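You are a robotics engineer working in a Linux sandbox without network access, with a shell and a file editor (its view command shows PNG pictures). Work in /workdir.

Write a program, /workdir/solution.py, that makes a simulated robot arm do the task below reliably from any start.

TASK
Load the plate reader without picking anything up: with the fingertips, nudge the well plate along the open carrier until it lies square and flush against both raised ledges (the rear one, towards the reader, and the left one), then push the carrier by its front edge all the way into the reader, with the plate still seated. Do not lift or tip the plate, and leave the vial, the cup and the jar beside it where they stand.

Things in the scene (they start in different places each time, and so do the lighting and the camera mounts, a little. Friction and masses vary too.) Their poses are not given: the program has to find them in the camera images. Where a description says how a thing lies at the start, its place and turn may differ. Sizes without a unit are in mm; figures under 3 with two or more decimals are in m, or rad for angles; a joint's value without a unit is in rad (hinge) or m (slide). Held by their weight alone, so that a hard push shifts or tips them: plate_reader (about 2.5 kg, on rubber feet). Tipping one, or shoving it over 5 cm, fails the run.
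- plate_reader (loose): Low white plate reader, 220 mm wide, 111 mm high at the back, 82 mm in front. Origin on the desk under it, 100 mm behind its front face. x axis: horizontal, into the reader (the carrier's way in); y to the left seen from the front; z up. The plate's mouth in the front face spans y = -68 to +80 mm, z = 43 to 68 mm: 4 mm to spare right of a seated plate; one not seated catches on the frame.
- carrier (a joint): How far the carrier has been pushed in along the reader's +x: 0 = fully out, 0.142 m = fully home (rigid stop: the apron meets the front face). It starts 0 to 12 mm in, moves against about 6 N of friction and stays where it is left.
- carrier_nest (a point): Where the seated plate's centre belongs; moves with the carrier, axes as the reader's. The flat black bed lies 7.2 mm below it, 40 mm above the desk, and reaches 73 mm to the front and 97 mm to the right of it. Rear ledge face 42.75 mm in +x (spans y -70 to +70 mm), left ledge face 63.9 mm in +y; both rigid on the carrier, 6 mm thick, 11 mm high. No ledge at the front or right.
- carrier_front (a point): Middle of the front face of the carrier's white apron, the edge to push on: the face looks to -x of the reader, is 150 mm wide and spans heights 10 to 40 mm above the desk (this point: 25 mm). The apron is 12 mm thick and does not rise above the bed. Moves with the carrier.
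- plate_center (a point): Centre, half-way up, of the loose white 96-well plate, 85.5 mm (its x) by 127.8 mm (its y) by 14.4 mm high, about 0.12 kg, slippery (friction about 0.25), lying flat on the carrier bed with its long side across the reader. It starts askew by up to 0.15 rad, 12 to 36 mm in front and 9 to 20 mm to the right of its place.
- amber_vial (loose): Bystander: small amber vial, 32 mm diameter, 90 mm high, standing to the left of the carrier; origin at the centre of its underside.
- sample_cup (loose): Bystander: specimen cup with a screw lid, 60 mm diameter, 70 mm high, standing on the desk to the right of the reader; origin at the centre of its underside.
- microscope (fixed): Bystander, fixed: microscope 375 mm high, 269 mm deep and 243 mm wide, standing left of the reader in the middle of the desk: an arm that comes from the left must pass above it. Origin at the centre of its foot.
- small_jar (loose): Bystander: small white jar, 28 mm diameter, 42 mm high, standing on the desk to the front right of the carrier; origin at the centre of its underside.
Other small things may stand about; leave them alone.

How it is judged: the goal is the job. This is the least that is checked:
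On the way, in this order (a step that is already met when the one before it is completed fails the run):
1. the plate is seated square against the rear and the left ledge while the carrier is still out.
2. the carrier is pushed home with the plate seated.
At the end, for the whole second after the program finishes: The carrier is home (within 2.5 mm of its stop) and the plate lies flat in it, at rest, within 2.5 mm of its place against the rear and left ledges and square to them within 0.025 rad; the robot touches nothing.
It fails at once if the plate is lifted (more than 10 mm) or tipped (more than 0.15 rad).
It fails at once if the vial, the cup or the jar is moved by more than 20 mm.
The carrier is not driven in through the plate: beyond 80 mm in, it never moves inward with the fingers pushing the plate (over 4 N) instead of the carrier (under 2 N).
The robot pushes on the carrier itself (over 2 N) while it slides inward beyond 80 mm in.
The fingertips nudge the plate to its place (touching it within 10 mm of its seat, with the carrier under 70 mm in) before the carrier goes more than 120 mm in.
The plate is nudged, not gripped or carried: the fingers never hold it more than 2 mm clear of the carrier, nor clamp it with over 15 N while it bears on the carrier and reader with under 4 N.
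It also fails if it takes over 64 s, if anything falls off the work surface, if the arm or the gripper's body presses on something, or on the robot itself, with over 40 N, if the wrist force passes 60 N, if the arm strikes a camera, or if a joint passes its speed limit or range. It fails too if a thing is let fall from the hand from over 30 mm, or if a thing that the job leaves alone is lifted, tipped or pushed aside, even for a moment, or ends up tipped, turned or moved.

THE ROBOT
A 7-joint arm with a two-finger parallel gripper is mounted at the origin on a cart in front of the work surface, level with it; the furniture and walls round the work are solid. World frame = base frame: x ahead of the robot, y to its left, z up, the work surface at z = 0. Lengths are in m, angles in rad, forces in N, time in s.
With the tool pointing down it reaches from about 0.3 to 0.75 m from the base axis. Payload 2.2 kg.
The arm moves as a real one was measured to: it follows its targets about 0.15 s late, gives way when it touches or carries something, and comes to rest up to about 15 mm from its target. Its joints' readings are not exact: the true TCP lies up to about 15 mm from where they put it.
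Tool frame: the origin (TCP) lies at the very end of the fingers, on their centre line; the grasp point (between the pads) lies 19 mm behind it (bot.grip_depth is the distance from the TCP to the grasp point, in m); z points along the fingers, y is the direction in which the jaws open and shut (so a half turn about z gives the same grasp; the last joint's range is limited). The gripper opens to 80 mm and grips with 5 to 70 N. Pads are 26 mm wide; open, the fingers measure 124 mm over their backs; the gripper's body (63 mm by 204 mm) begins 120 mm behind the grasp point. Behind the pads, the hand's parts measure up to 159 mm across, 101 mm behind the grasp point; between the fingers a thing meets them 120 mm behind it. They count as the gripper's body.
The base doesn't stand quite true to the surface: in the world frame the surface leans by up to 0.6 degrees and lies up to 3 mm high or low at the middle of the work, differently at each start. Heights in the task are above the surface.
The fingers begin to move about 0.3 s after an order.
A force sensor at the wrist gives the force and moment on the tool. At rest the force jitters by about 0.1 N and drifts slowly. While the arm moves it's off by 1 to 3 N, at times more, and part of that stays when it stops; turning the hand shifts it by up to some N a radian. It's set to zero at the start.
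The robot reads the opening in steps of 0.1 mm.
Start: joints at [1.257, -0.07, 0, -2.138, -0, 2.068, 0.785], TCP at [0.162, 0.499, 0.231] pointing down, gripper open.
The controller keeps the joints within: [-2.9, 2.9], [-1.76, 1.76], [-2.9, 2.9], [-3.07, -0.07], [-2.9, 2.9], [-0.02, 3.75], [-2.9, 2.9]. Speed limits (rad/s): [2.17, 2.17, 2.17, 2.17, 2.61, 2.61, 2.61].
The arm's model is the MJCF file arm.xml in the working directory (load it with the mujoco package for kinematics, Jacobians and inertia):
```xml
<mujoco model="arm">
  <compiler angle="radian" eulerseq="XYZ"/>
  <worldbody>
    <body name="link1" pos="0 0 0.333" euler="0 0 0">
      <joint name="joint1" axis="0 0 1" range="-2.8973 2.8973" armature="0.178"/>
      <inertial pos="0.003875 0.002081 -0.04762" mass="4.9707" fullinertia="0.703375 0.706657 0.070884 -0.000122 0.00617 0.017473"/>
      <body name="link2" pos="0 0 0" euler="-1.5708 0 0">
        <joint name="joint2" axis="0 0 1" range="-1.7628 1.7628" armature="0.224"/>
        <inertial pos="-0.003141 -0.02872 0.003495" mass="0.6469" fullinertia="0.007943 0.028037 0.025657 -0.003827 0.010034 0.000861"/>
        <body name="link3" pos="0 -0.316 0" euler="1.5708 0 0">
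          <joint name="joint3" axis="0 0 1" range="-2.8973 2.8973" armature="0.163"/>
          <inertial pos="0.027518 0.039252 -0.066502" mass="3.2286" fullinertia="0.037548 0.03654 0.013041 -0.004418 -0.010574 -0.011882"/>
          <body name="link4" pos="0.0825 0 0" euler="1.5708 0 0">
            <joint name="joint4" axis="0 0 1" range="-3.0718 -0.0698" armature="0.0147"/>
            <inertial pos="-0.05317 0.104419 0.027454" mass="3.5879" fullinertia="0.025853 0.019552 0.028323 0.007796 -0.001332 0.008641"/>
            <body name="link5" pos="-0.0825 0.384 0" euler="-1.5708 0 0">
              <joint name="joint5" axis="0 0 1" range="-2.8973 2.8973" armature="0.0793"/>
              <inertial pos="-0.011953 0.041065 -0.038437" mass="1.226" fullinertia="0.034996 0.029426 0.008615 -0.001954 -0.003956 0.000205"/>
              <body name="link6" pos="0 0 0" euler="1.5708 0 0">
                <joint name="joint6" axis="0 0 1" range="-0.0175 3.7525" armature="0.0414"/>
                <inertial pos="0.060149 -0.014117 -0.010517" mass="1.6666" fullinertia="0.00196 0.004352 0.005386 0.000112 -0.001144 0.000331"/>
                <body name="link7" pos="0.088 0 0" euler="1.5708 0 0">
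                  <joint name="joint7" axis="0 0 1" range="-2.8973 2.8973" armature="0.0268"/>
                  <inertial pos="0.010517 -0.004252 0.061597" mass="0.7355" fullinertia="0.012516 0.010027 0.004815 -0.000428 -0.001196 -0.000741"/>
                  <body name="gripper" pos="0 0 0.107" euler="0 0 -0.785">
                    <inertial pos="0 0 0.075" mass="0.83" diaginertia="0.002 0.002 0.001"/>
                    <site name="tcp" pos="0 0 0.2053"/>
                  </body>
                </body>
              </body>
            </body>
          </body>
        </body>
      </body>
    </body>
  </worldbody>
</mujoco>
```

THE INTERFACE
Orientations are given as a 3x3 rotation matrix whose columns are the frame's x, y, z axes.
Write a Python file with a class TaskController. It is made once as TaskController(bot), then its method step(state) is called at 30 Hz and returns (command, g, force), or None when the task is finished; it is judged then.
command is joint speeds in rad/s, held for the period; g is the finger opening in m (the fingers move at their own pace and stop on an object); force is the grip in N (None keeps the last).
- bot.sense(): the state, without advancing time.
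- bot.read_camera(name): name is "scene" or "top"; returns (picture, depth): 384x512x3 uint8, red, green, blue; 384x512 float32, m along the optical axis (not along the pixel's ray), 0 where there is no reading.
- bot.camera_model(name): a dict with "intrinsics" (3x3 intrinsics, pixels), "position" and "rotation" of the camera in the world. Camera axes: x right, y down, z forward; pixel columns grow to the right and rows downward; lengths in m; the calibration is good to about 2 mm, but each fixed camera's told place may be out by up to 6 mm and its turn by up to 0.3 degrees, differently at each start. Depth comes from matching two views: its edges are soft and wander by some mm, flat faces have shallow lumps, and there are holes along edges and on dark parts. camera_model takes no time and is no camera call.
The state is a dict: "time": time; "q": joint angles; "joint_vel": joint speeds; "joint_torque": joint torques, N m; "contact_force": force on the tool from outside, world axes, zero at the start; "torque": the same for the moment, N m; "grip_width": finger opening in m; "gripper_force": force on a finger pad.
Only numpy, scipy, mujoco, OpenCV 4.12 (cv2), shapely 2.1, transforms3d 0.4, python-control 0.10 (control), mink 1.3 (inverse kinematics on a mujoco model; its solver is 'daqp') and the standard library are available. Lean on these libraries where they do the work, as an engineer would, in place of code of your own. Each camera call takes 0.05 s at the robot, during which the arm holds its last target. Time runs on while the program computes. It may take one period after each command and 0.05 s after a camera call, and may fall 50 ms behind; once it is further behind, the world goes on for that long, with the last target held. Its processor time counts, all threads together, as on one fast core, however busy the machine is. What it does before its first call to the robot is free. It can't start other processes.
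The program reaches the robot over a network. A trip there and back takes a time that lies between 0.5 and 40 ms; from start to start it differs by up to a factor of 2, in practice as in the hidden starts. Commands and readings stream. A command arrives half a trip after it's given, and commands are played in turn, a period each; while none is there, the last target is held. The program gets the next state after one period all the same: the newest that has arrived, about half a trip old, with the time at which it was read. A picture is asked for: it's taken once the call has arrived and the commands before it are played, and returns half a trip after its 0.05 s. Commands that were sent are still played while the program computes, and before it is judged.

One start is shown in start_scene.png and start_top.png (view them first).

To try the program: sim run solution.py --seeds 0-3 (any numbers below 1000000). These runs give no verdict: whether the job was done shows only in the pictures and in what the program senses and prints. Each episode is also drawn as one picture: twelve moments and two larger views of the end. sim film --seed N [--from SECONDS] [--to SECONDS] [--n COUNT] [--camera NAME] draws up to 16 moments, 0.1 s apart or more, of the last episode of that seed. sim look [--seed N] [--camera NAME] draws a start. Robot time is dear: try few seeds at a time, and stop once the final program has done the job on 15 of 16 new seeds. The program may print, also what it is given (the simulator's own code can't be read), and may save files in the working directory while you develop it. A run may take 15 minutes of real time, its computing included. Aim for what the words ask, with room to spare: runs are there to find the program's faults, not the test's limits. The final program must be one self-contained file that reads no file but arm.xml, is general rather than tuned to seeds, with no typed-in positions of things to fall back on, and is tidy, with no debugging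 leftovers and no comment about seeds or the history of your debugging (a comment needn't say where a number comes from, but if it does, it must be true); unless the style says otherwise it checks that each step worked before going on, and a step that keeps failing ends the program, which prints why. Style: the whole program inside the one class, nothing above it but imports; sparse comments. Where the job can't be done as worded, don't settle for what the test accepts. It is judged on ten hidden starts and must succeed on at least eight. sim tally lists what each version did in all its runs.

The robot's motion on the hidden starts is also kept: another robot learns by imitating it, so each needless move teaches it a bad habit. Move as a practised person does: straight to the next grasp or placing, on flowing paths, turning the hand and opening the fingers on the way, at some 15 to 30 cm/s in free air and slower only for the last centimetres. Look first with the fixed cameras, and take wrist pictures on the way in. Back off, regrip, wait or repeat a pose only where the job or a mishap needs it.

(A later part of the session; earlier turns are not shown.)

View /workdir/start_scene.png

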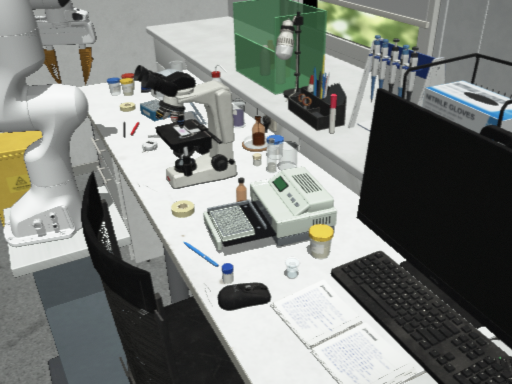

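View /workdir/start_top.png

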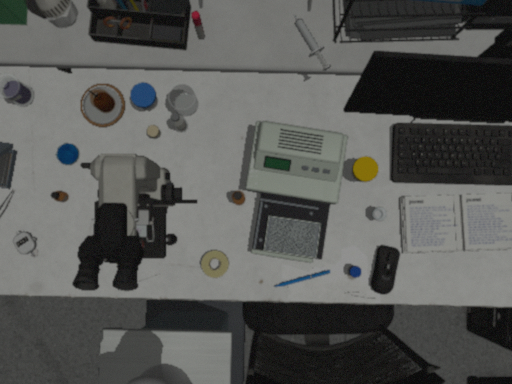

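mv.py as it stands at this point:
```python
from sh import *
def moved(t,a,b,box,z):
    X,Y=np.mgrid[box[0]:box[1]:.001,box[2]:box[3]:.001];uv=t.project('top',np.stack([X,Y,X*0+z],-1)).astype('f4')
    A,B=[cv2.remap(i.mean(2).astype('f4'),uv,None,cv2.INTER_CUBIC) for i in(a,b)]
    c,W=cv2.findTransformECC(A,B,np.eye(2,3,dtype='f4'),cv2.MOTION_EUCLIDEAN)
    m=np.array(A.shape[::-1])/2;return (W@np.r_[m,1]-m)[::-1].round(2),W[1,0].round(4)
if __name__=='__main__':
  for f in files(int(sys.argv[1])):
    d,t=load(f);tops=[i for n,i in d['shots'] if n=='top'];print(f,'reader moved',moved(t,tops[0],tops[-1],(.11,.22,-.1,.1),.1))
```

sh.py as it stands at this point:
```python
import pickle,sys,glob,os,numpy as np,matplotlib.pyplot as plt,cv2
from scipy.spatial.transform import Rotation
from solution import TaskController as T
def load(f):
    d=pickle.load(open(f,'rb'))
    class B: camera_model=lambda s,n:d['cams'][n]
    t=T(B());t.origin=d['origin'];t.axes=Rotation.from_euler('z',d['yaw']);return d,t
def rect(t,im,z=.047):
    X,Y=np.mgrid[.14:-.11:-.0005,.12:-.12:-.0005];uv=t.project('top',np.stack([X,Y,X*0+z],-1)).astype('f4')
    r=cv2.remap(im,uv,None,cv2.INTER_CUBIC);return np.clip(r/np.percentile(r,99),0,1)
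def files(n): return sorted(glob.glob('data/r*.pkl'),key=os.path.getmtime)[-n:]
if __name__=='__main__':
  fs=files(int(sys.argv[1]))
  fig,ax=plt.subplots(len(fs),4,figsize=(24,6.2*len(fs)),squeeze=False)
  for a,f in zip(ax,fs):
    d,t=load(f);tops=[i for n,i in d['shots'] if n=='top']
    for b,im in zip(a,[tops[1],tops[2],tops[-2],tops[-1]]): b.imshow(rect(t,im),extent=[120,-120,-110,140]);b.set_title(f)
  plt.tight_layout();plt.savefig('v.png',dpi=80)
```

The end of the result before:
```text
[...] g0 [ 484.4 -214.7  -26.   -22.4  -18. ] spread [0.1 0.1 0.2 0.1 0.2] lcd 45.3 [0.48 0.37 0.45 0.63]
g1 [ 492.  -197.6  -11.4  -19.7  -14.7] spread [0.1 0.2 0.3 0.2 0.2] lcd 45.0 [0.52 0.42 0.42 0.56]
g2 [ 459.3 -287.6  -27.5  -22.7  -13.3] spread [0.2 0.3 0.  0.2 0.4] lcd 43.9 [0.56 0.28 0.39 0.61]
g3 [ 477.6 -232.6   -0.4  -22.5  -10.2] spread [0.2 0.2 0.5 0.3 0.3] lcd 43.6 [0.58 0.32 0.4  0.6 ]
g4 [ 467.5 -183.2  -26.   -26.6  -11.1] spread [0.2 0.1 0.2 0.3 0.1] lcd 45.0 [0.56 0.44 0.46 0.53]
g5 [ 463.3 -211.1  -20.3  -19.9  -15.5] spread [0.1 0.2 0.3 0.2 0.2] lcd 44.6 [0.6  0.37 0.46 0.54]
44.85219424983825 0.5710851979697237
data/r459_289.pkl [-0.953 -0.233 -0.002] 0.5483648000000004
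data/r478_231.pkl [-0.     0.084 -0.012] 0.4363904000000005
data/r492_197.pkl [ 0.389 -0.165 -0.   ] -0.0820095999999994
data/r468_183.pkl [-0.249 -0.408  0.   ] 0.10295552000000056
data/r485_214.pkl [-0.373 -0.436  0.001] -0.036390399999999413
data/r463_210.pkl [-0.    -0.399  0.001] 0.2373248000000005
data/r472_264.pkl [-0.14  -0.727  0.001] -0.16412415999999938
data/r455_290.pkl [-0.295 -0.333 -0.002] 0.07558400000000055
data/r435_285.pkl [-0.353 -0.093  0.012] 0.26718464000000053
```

```bash
cd /workdir; sim run solution.py --seeds 100 | grep -v drawn; sim run solution.py --seeds 102| grep -v drawn; sim run solution.py --seeds 200-207
```

```text
seed 100: ran (17.0 s, 0.2 s of it while the program computed)
  peaks (forces smoothed over 0.04 s; joint_speed as a share of its limit): {'wrist_N': 10.15, 'joint_speed': 0.31}
  printed:
    Ledges felt: True. Plate seen 0.8, -0.4 mm and -0.000 rad off its seat.
    Carrier pushed 131 mm against 6.9 N.
    The plate is seated and the carrier is home.
1 run
seed 102: ran (16.39 s, 0.19 s of it while the program computed)
  peaks (forces smoothed over 0.04 s; joint_speed as a share of its limit): {'wrist_N': 9.62, 'joint_speed': 0.3}
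  printed:
    Ledges felt: True. Plate seen -0.0, -0.7 mm and 0.004 rad off its seat.
    Carrier pushed 134 mm against 7.3 N.
    The plate is seated and the carrier is home.
1 run
seed 200: ran (16.9 s, 0.2 s of it while the program computed)
  peaks (forces smoothed over 0.04 s; joint_speed as a share of its limit): {'wrist_N': 9.74, 'joint_speed': 0.3}
  printed:
    Ledges felt: True. Plate seen -0.7, -0.2 mm and -0.002 rad off its seat.
    Carrier pushed 136 mm against 7.7 N.
    The plate is seated and the carrier is home.
seed 201: ran (17.16 s, 0.19 s of it while the program computed)
  peaks (forces smoothed over 0.04 s; joint_speed as a share of its limit): {'wrist_N': 9.8, 'joint_speed': 0.3}
  printed:
    Ledges felt: True. Plate seen -0.3, 0.0 mm and -0.004 rad off its seat.
    Carrier pushed 135 mm against 7.2 N.
    The plate is seated and the carrier is home.
seed 202: ran (17.53 s, 0.21 s of it while the program computed)
  peaks (forces smoothed over 0.04 s; joint_speed as a share of its limit): {'wrist_N': 9.26, 'joint_speed': 0.29}
  printed:
    Ledges felt: True. Plate seen -0.4, -0.2 mm and 0.001 rad off its seat.
    Carrier pushed 140 mm against 7.3 N.
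    The plate is seated and the carrier is home.
seed 203: ran (16.74 s, 0.21 s of it while the program computed)
  peaks (forces smoothed over 0.04 s; joint_speed as a share of its limit): {'wrist_N': 9.43, 'joint_speed': 0.28}
  printed:
    Ledges felt: True. Plate seen -0.6, 0.2 mm and 0.001 rad off its seat.
    Carrier pushed 139 mm against 6.9 N.
    The plate is seated and the carrier is home.
seed 204: ran (17.75 s, 0.19 s of it while the program computed)
  peaks (forces smoothed over 0.04 s; joint_speed as a share of its limit): {'wrist_N': 9.46, 'joint_speed': 0.29}
  printed:
    Ledges felt: True. Plate seen -0.7, 0.5 mm and -0.002 rad off its seat.
    Carrier pushed 142 mm against 7.2 N.
    The plate is seated and the carrier is home.
seed 205: ran (17.23 s, 0.2 s of it while the program computed)
  peaks (forces smoothed over 0.04 s; joint_speed as a share of its limit): {'wrist_N': 9.39, 'joint_speed': 0.3}
  printed:
    Ledges felt: True. Plate seen -0.8, -0.3 mm and 0.002 rad off its seat.
    Carrier pushed 143 mm against 7.3 N.
    The plate is seated and the carrier is home.
seed 206: ran (16.95 s, 0.22 s of it while the program computed)
  peaks (forces smoothed over 0.04 s; joint_speed as a share of its limit): {'wrist_N': 9.53, 'joint_speed': 0.3}
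  printed:
    Ledges felt: True. Plate seen 0.4, 0.1 mm and 0.000 rad off its seat.
    Carrier pushed 133 mm against 7.0 N.
    The plate is seated and the carrier is home.
seed 207: ran (17.01 s, 0.21 s of it while the program computed)
  peaks (forces smoothed over 0.04 s; joint_speed as a share of its limit): {'wrist_N': 9.27, 'joint_speed': 0.3}
  printed:
    Ledges felt: True. Plate seen -0.7, -0.1 mm and 0.000 rad off its seat.
    Carrier pushed 134 mm against 7.4 N.
    The plate is seated and the carrier is home.
seed 200 drawn, picture: /workdir/pics/film_58_200.png
seed 201 drawn, picture: /workdir/pics/film_58_201.png
seed 202 drawn, picture: /workdir/pics/film_58_202.png
seed 203 drawn, picture: /workdir/pics/film_58_203.png
seed 204 drawn, picture: /workdir/pics/film_58_204.png
seed 205 drawn, picture: /workdir/pics/film_58_205.png
seed 206 drawn, picture: /workdir/pics/film_58_206.png
seed 207 drawn, picture: /workdir/pics/film_58_207.png
8 run
```

```bash
cd /workdir; sim film --seed 204 --from 7 --to 16 --n 16 --camera top; sim film --seed 204 --from 11.5 --to 14.2 --n 4 --camera scene; ls -t pics | head -3
```

```text
picture: /workdir/pics/part_0_204.png
picture: /workdir/pics/part_1_204.png
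part_1_204.png
part_0_204.png
film_58_207.png
```

View /workdir/pics/part_0_204.png

View /workdir/pics/part_1_204.png

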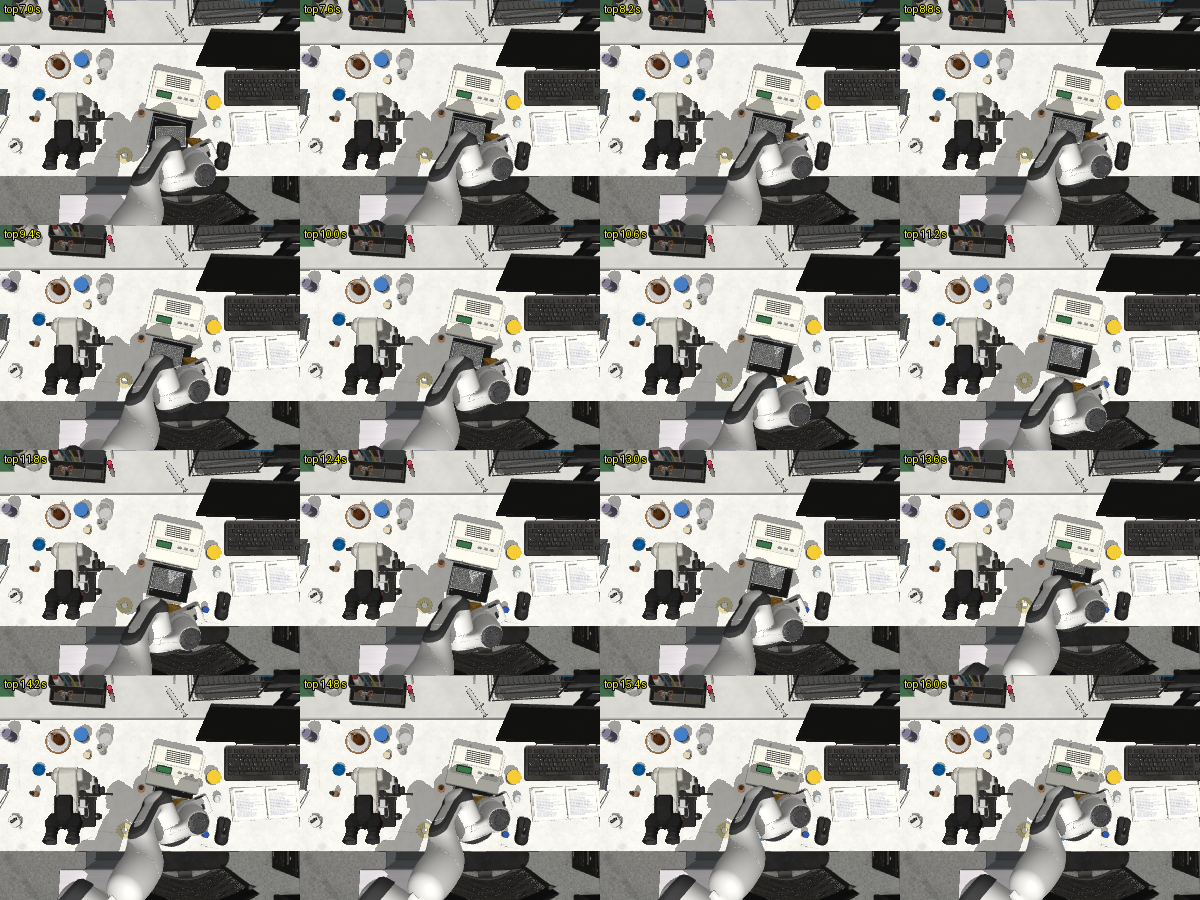

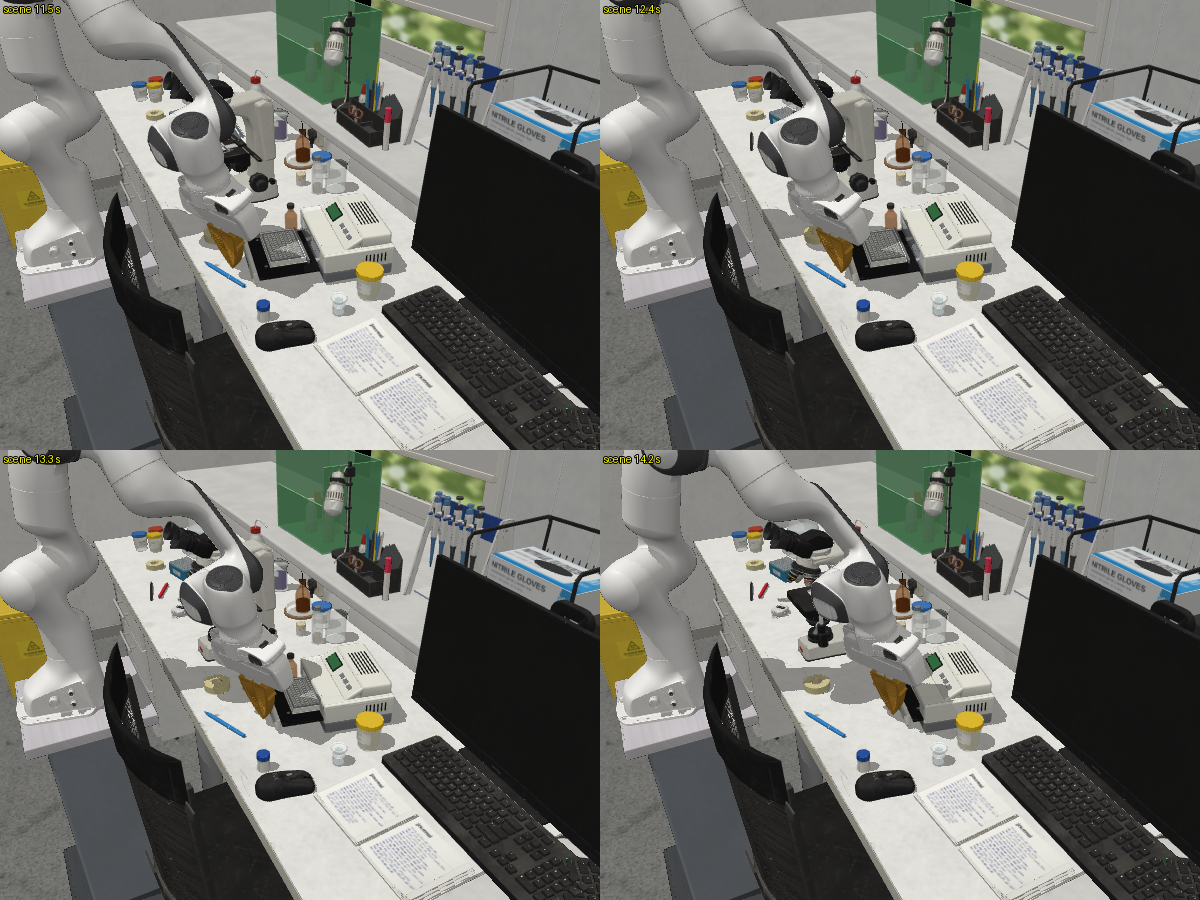

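```bash
cd /workdir; (cat solution.py; echo TOUCH=False; cat wrap.txt; cat <<'E'
_B2=TaskController
class TaskController(_B2):
    mid=False
    def step(s,st):
        if s.log and not s.mid and s.log[-1][2][2]<.035 and s.log[-1][2][0]>-.05:
            s.mid=True; s.bot.read_camera('top')
        return super().step(st)
E
) > dev.py; sim run dev.py --seeds 106-107 | grep -v drawn
cat > mid.py <<'E'
from mv import *
fig,ax=plt.subplots(2,3,figsize=(18,12))
for a,f in zip(ax,files(2)):
    d,t=load(f);tops=[i for n,i in d['shots'] if n=='top']
    for b,im in zip(a,tops[2:]): b.imshow(rect(t,im),extent=[120,-120,-110,140])
    for im,x in((tops[2],0),(tops[3],.045)):
        g=im.mean(2);n=t.fit_edges(g,t.carrier_edges('front'),[x,0,0],[.012,0,0])
        E=t.plate_edges('top');p=t.fit_edges(g,np.concatenate([E[1],E[2][:10]]),n,[.004,.004,.03]);print(f,n[0].round(4),((p-n)*[1e3,1e3,1]).round(3))
    print('reader',moved(t,tops[0],tops[-1],(.11,.22,-.1,.1),.1))
plt.tight_layout();plt.savefig('v.png',dpi=75)
E
python mid.py; sim run solution.py --seeds 208-215
```

View /workdir/v.png

```text
seed 106: ran (17.08 s, 0.19 s of it while the program computed)
  peaks (forces smoothed over 0.04 s; joint_speed as a share of its limit): {'wrist_N': 9.92, 'joint_speed': 0.31}
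  printed:
    Ledges felt: True. Plate seen -0.4, 0.2 mm and 0.002 rad off its seat.
    Carrier pushed 131 mm against 7.2 N.
    The plate is seated and the carrier is home.
    454_218 yaw -0.173 tip_error [-6.3  3.  -1.5]
seed 107: ran (17.43 s, 0.21 s of it while the program computed)
  peaks (forces smoothed over 0.04 s; joint_speed as a share of its limit): {'wrist_N': 9.47, 'joint_speed': 0.3}
  printed:
    Ledges felt: True. Plate seen -0.7, -0.2 mm and 0.000 rad off its seat.
    Carrier pushed 137 mm against 7.0 N.
    The plate is seated and the carrier is home.
    436_261 yaw -0.078 tip_error [-1.9 -0.5  1.4]
2 run
data/r454_218.pkl 0.0005 [-0.451  0.02   0.001]
data/r454_218.pkl 0.0513 [-0.734 -0.075  0.001]
reader (array([ 0.24, -1.44]), np.float32(0.0058))
data/r436_261.pkl 0.001 [-0.56  -0.252  0.   ]
data/r436_261.pkl 0.049 [-0.267 -0.15  -0.001]
reader (array([ 0.03, -0.02]), np.float32(1e-04))
seed 208: ran (17.07 s, 0.21 s of it while the program computed)
  peaks (forces smoothed over 0.04 s; joint_speed as a share of its limit): {'wrist_N': 9.4, 'joint_speed': 0.29}
  printed:
    Ledges felt: True. Plate seen -0.4, -0.1 mm and -0.002 rad off its seat.
    Carrier pushed 132 mm against 7.6 N.
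    The plate is seated and the carrier is home.
seed 209: ran (16.97 s, 0.21 s of it while the program computed)
  peaks (forces smoothed over 0.04 s; joint_speed as a share of its limit): {'wrist_N': 9.5, 'joint_speed': 0.29}
  printed:
    Ledges felt: True. Plate seen 0.6, -0.3 mm and 0.003 rad off its seat.
    Carrier pushed 141 mm against 7.2 N.
    The plate is seated and the carrier is home.
seed 210: ran (16.98 s, 0.18 s of it while the program computed)
  peaks (forces smoothed over 0.04 s; joint_speed as a share of its limit): {'wrist_N': 9.62, 'joint_speed': 0.3}
  printed:
    Ledges felt: True. Plate seen 0.5, -0.3 mm and -0.003 rad off its seat.
    Carrier pushed 143 mm against 7.5 N.
    The plate is seated and the carrier is home.
seed 211: ran (16.91 s, 0.21 s of it while the program computed)
  peaks (forces smoothed over 0.04 s; joint_speed as a share of its limit): {'wrist_N': 9.39, 'joint_speed': 0.3}
  printed:
    Ledges felt: True. Plate seen -0.6, 0.2 mm and -0.002 rad off its seat.
    Carrier pushed 139 mm against 7.1 N.
    The plate is seated and the carrier is home.
seed 212: ran (17.12 s, 0.18 s of it while the program computed)
  peaks (forces smoothed over 0.04 s; joint_speed as a share of its limit): {'wrist_N': 9.65, 'joint_speed': 0.31}
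  printed:
    Ledges felt: True. Plate seen -0.1, -0.3 mm and 0.000 rad off its seat.
    Carrier pushed 142 mm against 7.3 N.
    The plate is seated and the carrier is home.
seed 213: ran (16.51 s, 0.21 s of it while the program computed)
  peaks (forces smoothed over 0.04 s; joint_speed as a share of its limit): {'wrist_N': 9.73, 'joint_speed': 0.31}
  printed:
    Ledges felt: True. Plate seen 0.3, -0.7 mm and 0.001 rad off its seat.
    Carrier pushed 138 mm against 7.1 N.
    The plate is seated and the carrier is home.
seed 214: ran (16.83 s, 0.17 s of it while the program computed)
  peaks (forces smoothed over 0.04 s; joint_speed as a share of its limit): {'wrist_N': 9.39, 'joint_speed': 0.3}
  printed:
    Ledges felt: True. Plate seen -1.0, -0.5 mm and -0.007 rad off its seat.
    Carrier pushed 138 mm against 6.9 N.
    The plate is seated and the carrier is home.
seed 215: ran (16.95 s, 0.22 s of it while the program computed)
  peaks (forces smoothed over 0.04 s; joint_speed as a share of its limit): {'wrist_N': 9.67, 'joint_speed': 0.3}
  printed:
    Ledges felt: True. Plate seen -0.0, 0.0 mm and -0.007 rad off its seat.
    Carrier pushed 137 mm against 7.1 N.
    The plate is seated and the carrier is home.
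seed 208 drawn, picture: /workdir/pics/film_68_208.png
seed 209 drawn, picture: /workdir/pics/film_68_209.png
seed 210 drawn, picture: /workdir/pics/film_68_210.png
seed 211 drawn, picture: /workdir/pics/film_68_211.png
seed 212 drawn, picture: /workdir/pics/film_68_212.png
seed 213 drawn, picture: /workdir/pics/film_68_213.png
seed 214 drawn, picture: /workdir/pics/film_68_214.png
seed 215 drawn, picture: /workdir/pics/film_68_215.png
8 run
```

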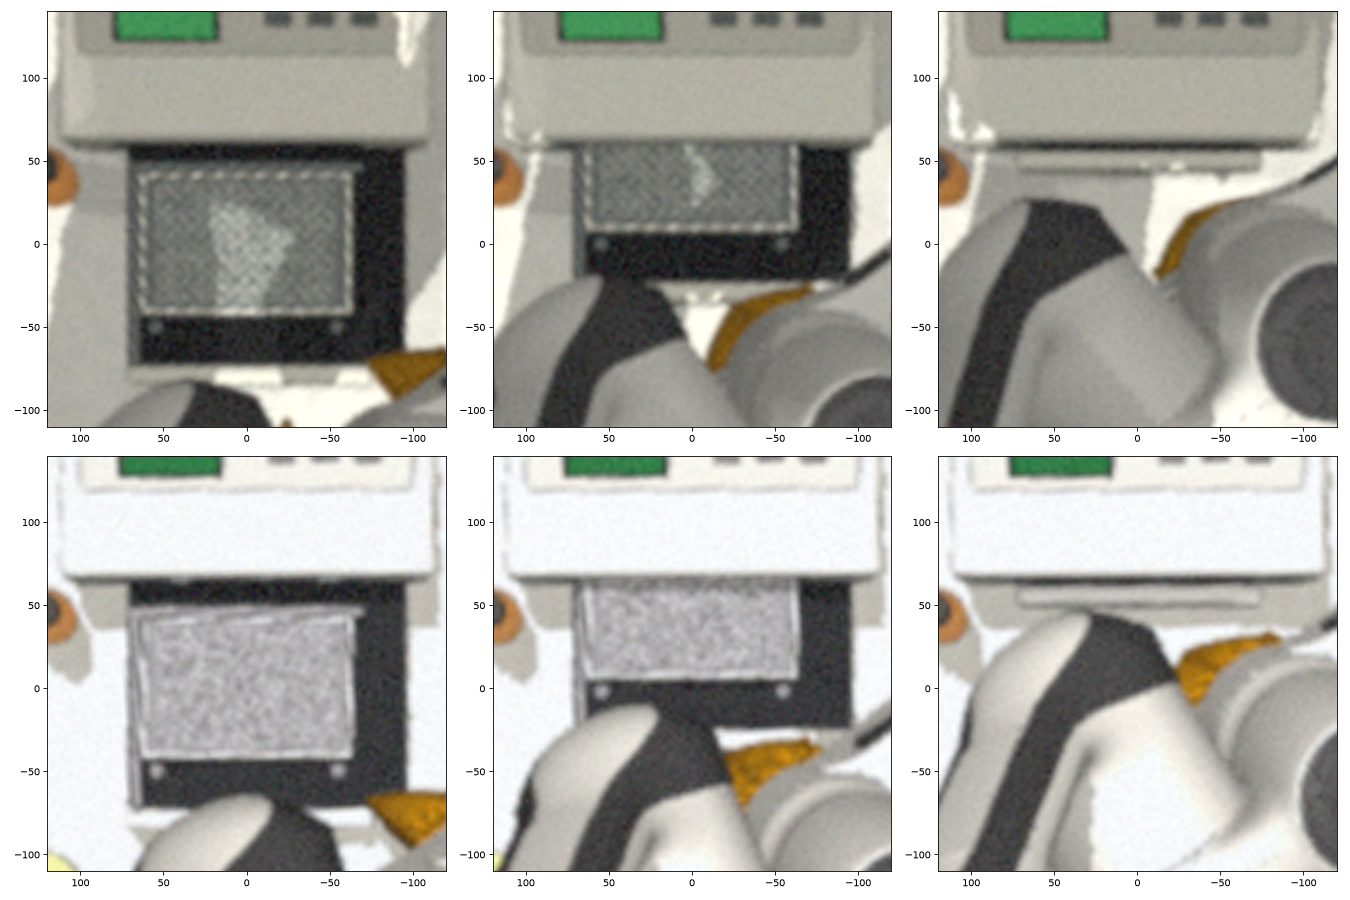

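```bash
cd /workdir; cat > fin.py <<'E'
from sh import *
for f in files(2):
    d,t=load(f);tops=[i for n,i in d['shots'] if n=='top']
    X,Y=np.mgrid[.2:.08:-.0005,.11:-.02:-.0005];uv=t.project('top',np.stack([X,Y,X*0+.095],-1)).astype('f4')
    for im in (tops[0],tops[-1]):
        q=cv2.remap(im,uv,None,cv2.INTER_LINEAR).astype(float);m=q[...,1]>1.35*q[...,0];print(f,(X[m].mean()*1e3).round(2),(Y[m].mean()*1e3).round(2))
ims=[cv2.imread(glob.glob(f'pics/film_*_{s}.png')[0]) for s in range(200,216)]
T=[cv2.resize(i[675+130:675+370,600+170:600+470],None,fx=1.6,fy=1.6,interpolation=cv2.INTER_CUBIC) for i in ims]
cv2.imwrite('v.png',np.vstack([np.hstack(T[k:k+4]) for k in range(0,16,4)]))
E
python fin.py; sim tally | tail -30; awk 'length>105' solution.py; grep -n -i "debug\|seed" solution.py
```

View /workdir/v.png

```text
data/r454_218.pkl 127.35 45.94
data/r454_218.pkl 127.48 45.53
data/r436_261.pkl 133.61 45.47
data/r436_261.pkl 133.63 45.57
version 1, grab.py: 6 runs, on seeds 0-5; peak wrist force 0 N, highest fall 0 mm, largest shift of a thing to be left alone 0 mm
version 2, core.py: 1 runs, on seeds 0; peak wrist force 2 N, highest fall 0 mm, largest shift of a thing to be left alone 0 mm
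version 3, dev.py: 2 runs, on seeds 0-1; peak wrist force 15 N, highest fall 0 mm, largest shift of a thing to be left alone 0 mm
version 4, dev.py: 3 runs, on seeds 2-4; peak wrist force 13 N, highest fall 0 mm, largest shift of a thing to be left alone 0 mm
version 5, dev.py: 3 runs, on seeds 5-7; peak wrist force 12 N, highest fall 0 mm, largest shift of a thing to be left alone 0 mm
version 6, dev.py: 3 runs, on seeds 6-8; peak wrist force 10 N, highest fall 0 mm, largest shift of a thing to be left alone 0 mm
version 7, solution.py: 6 runs, on seeds 100-105; peak wrist force 10 N, highest fall 0 mm, largest shift of a thing to be left alone 0 mm
version 8, grab.py: 24 runs, on seeds 100-123; peak wrist force 0 N, highest fall 0 mm, largest shift of a thing to be left alone 0 mm
version 9, solution.py as it stands: 18 runs, on seeds 100,102,200-215; peak wrist force 10 N, highest fall 0 mm, largest shift of a thing to be left alone 0 mm
version 10, dev.py: 2 runs, on seeds 106-107; peak wrist force 10 N, highest fall 0 mm, largest shift of a thing to be left alone 0 mm
                yield from self.move([np.r_[self.goal[:2], self.HOVER_Z - 0.01], self.hover(plate)], 0.10)
        nest = self.fit_edges(image, self.carrier_edges("front ledge"), nest + [0.005, 0, 0], [0.012, 0, 0])
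```

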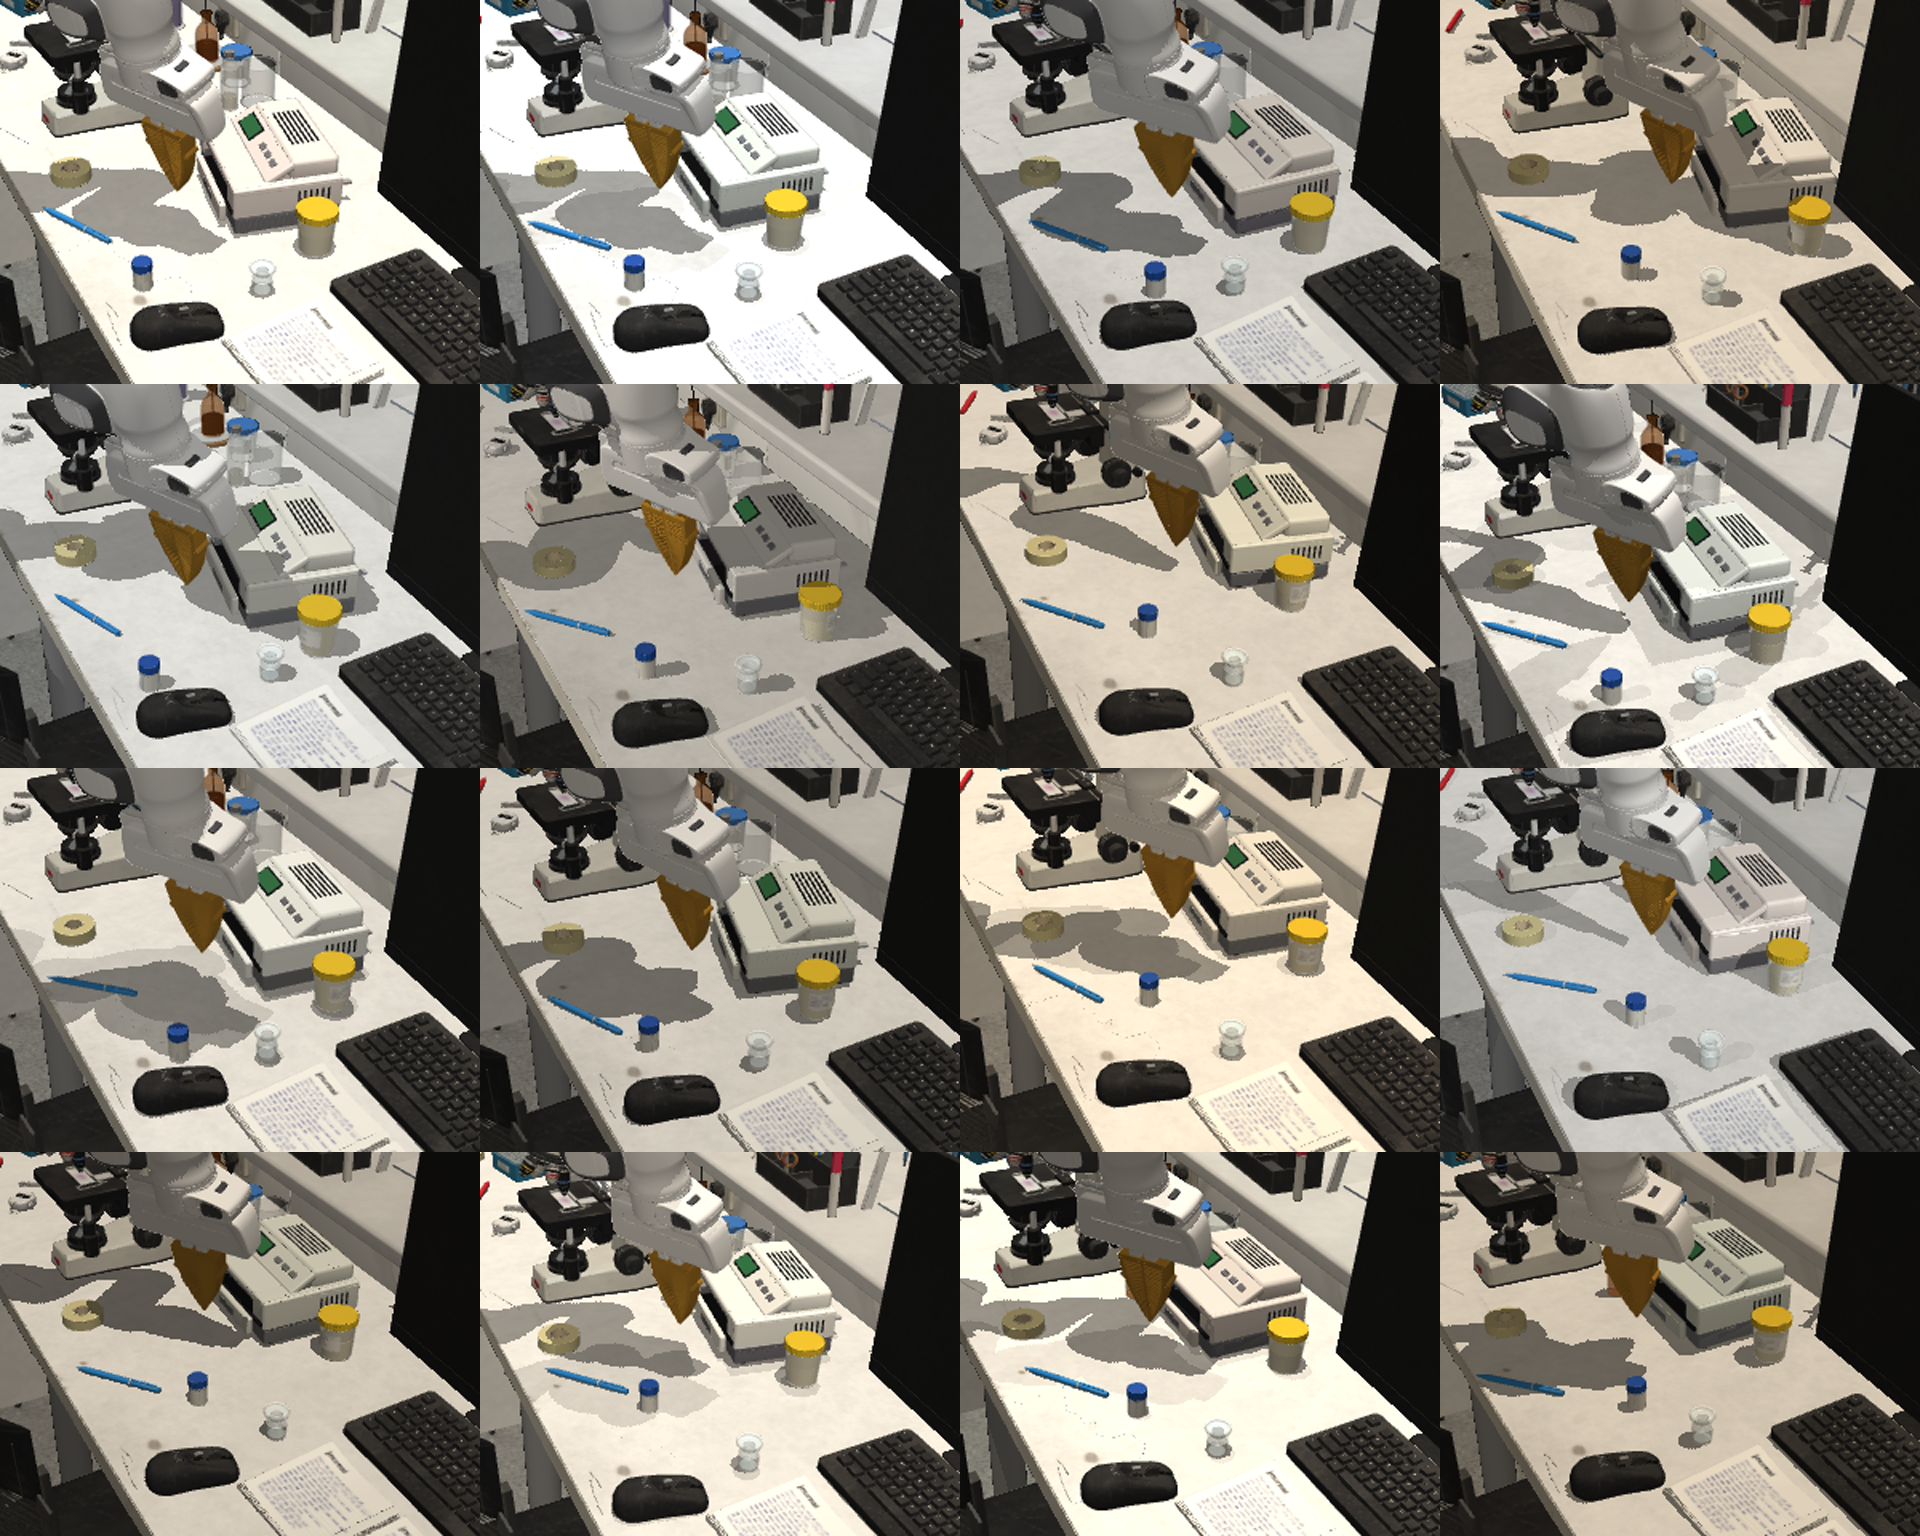

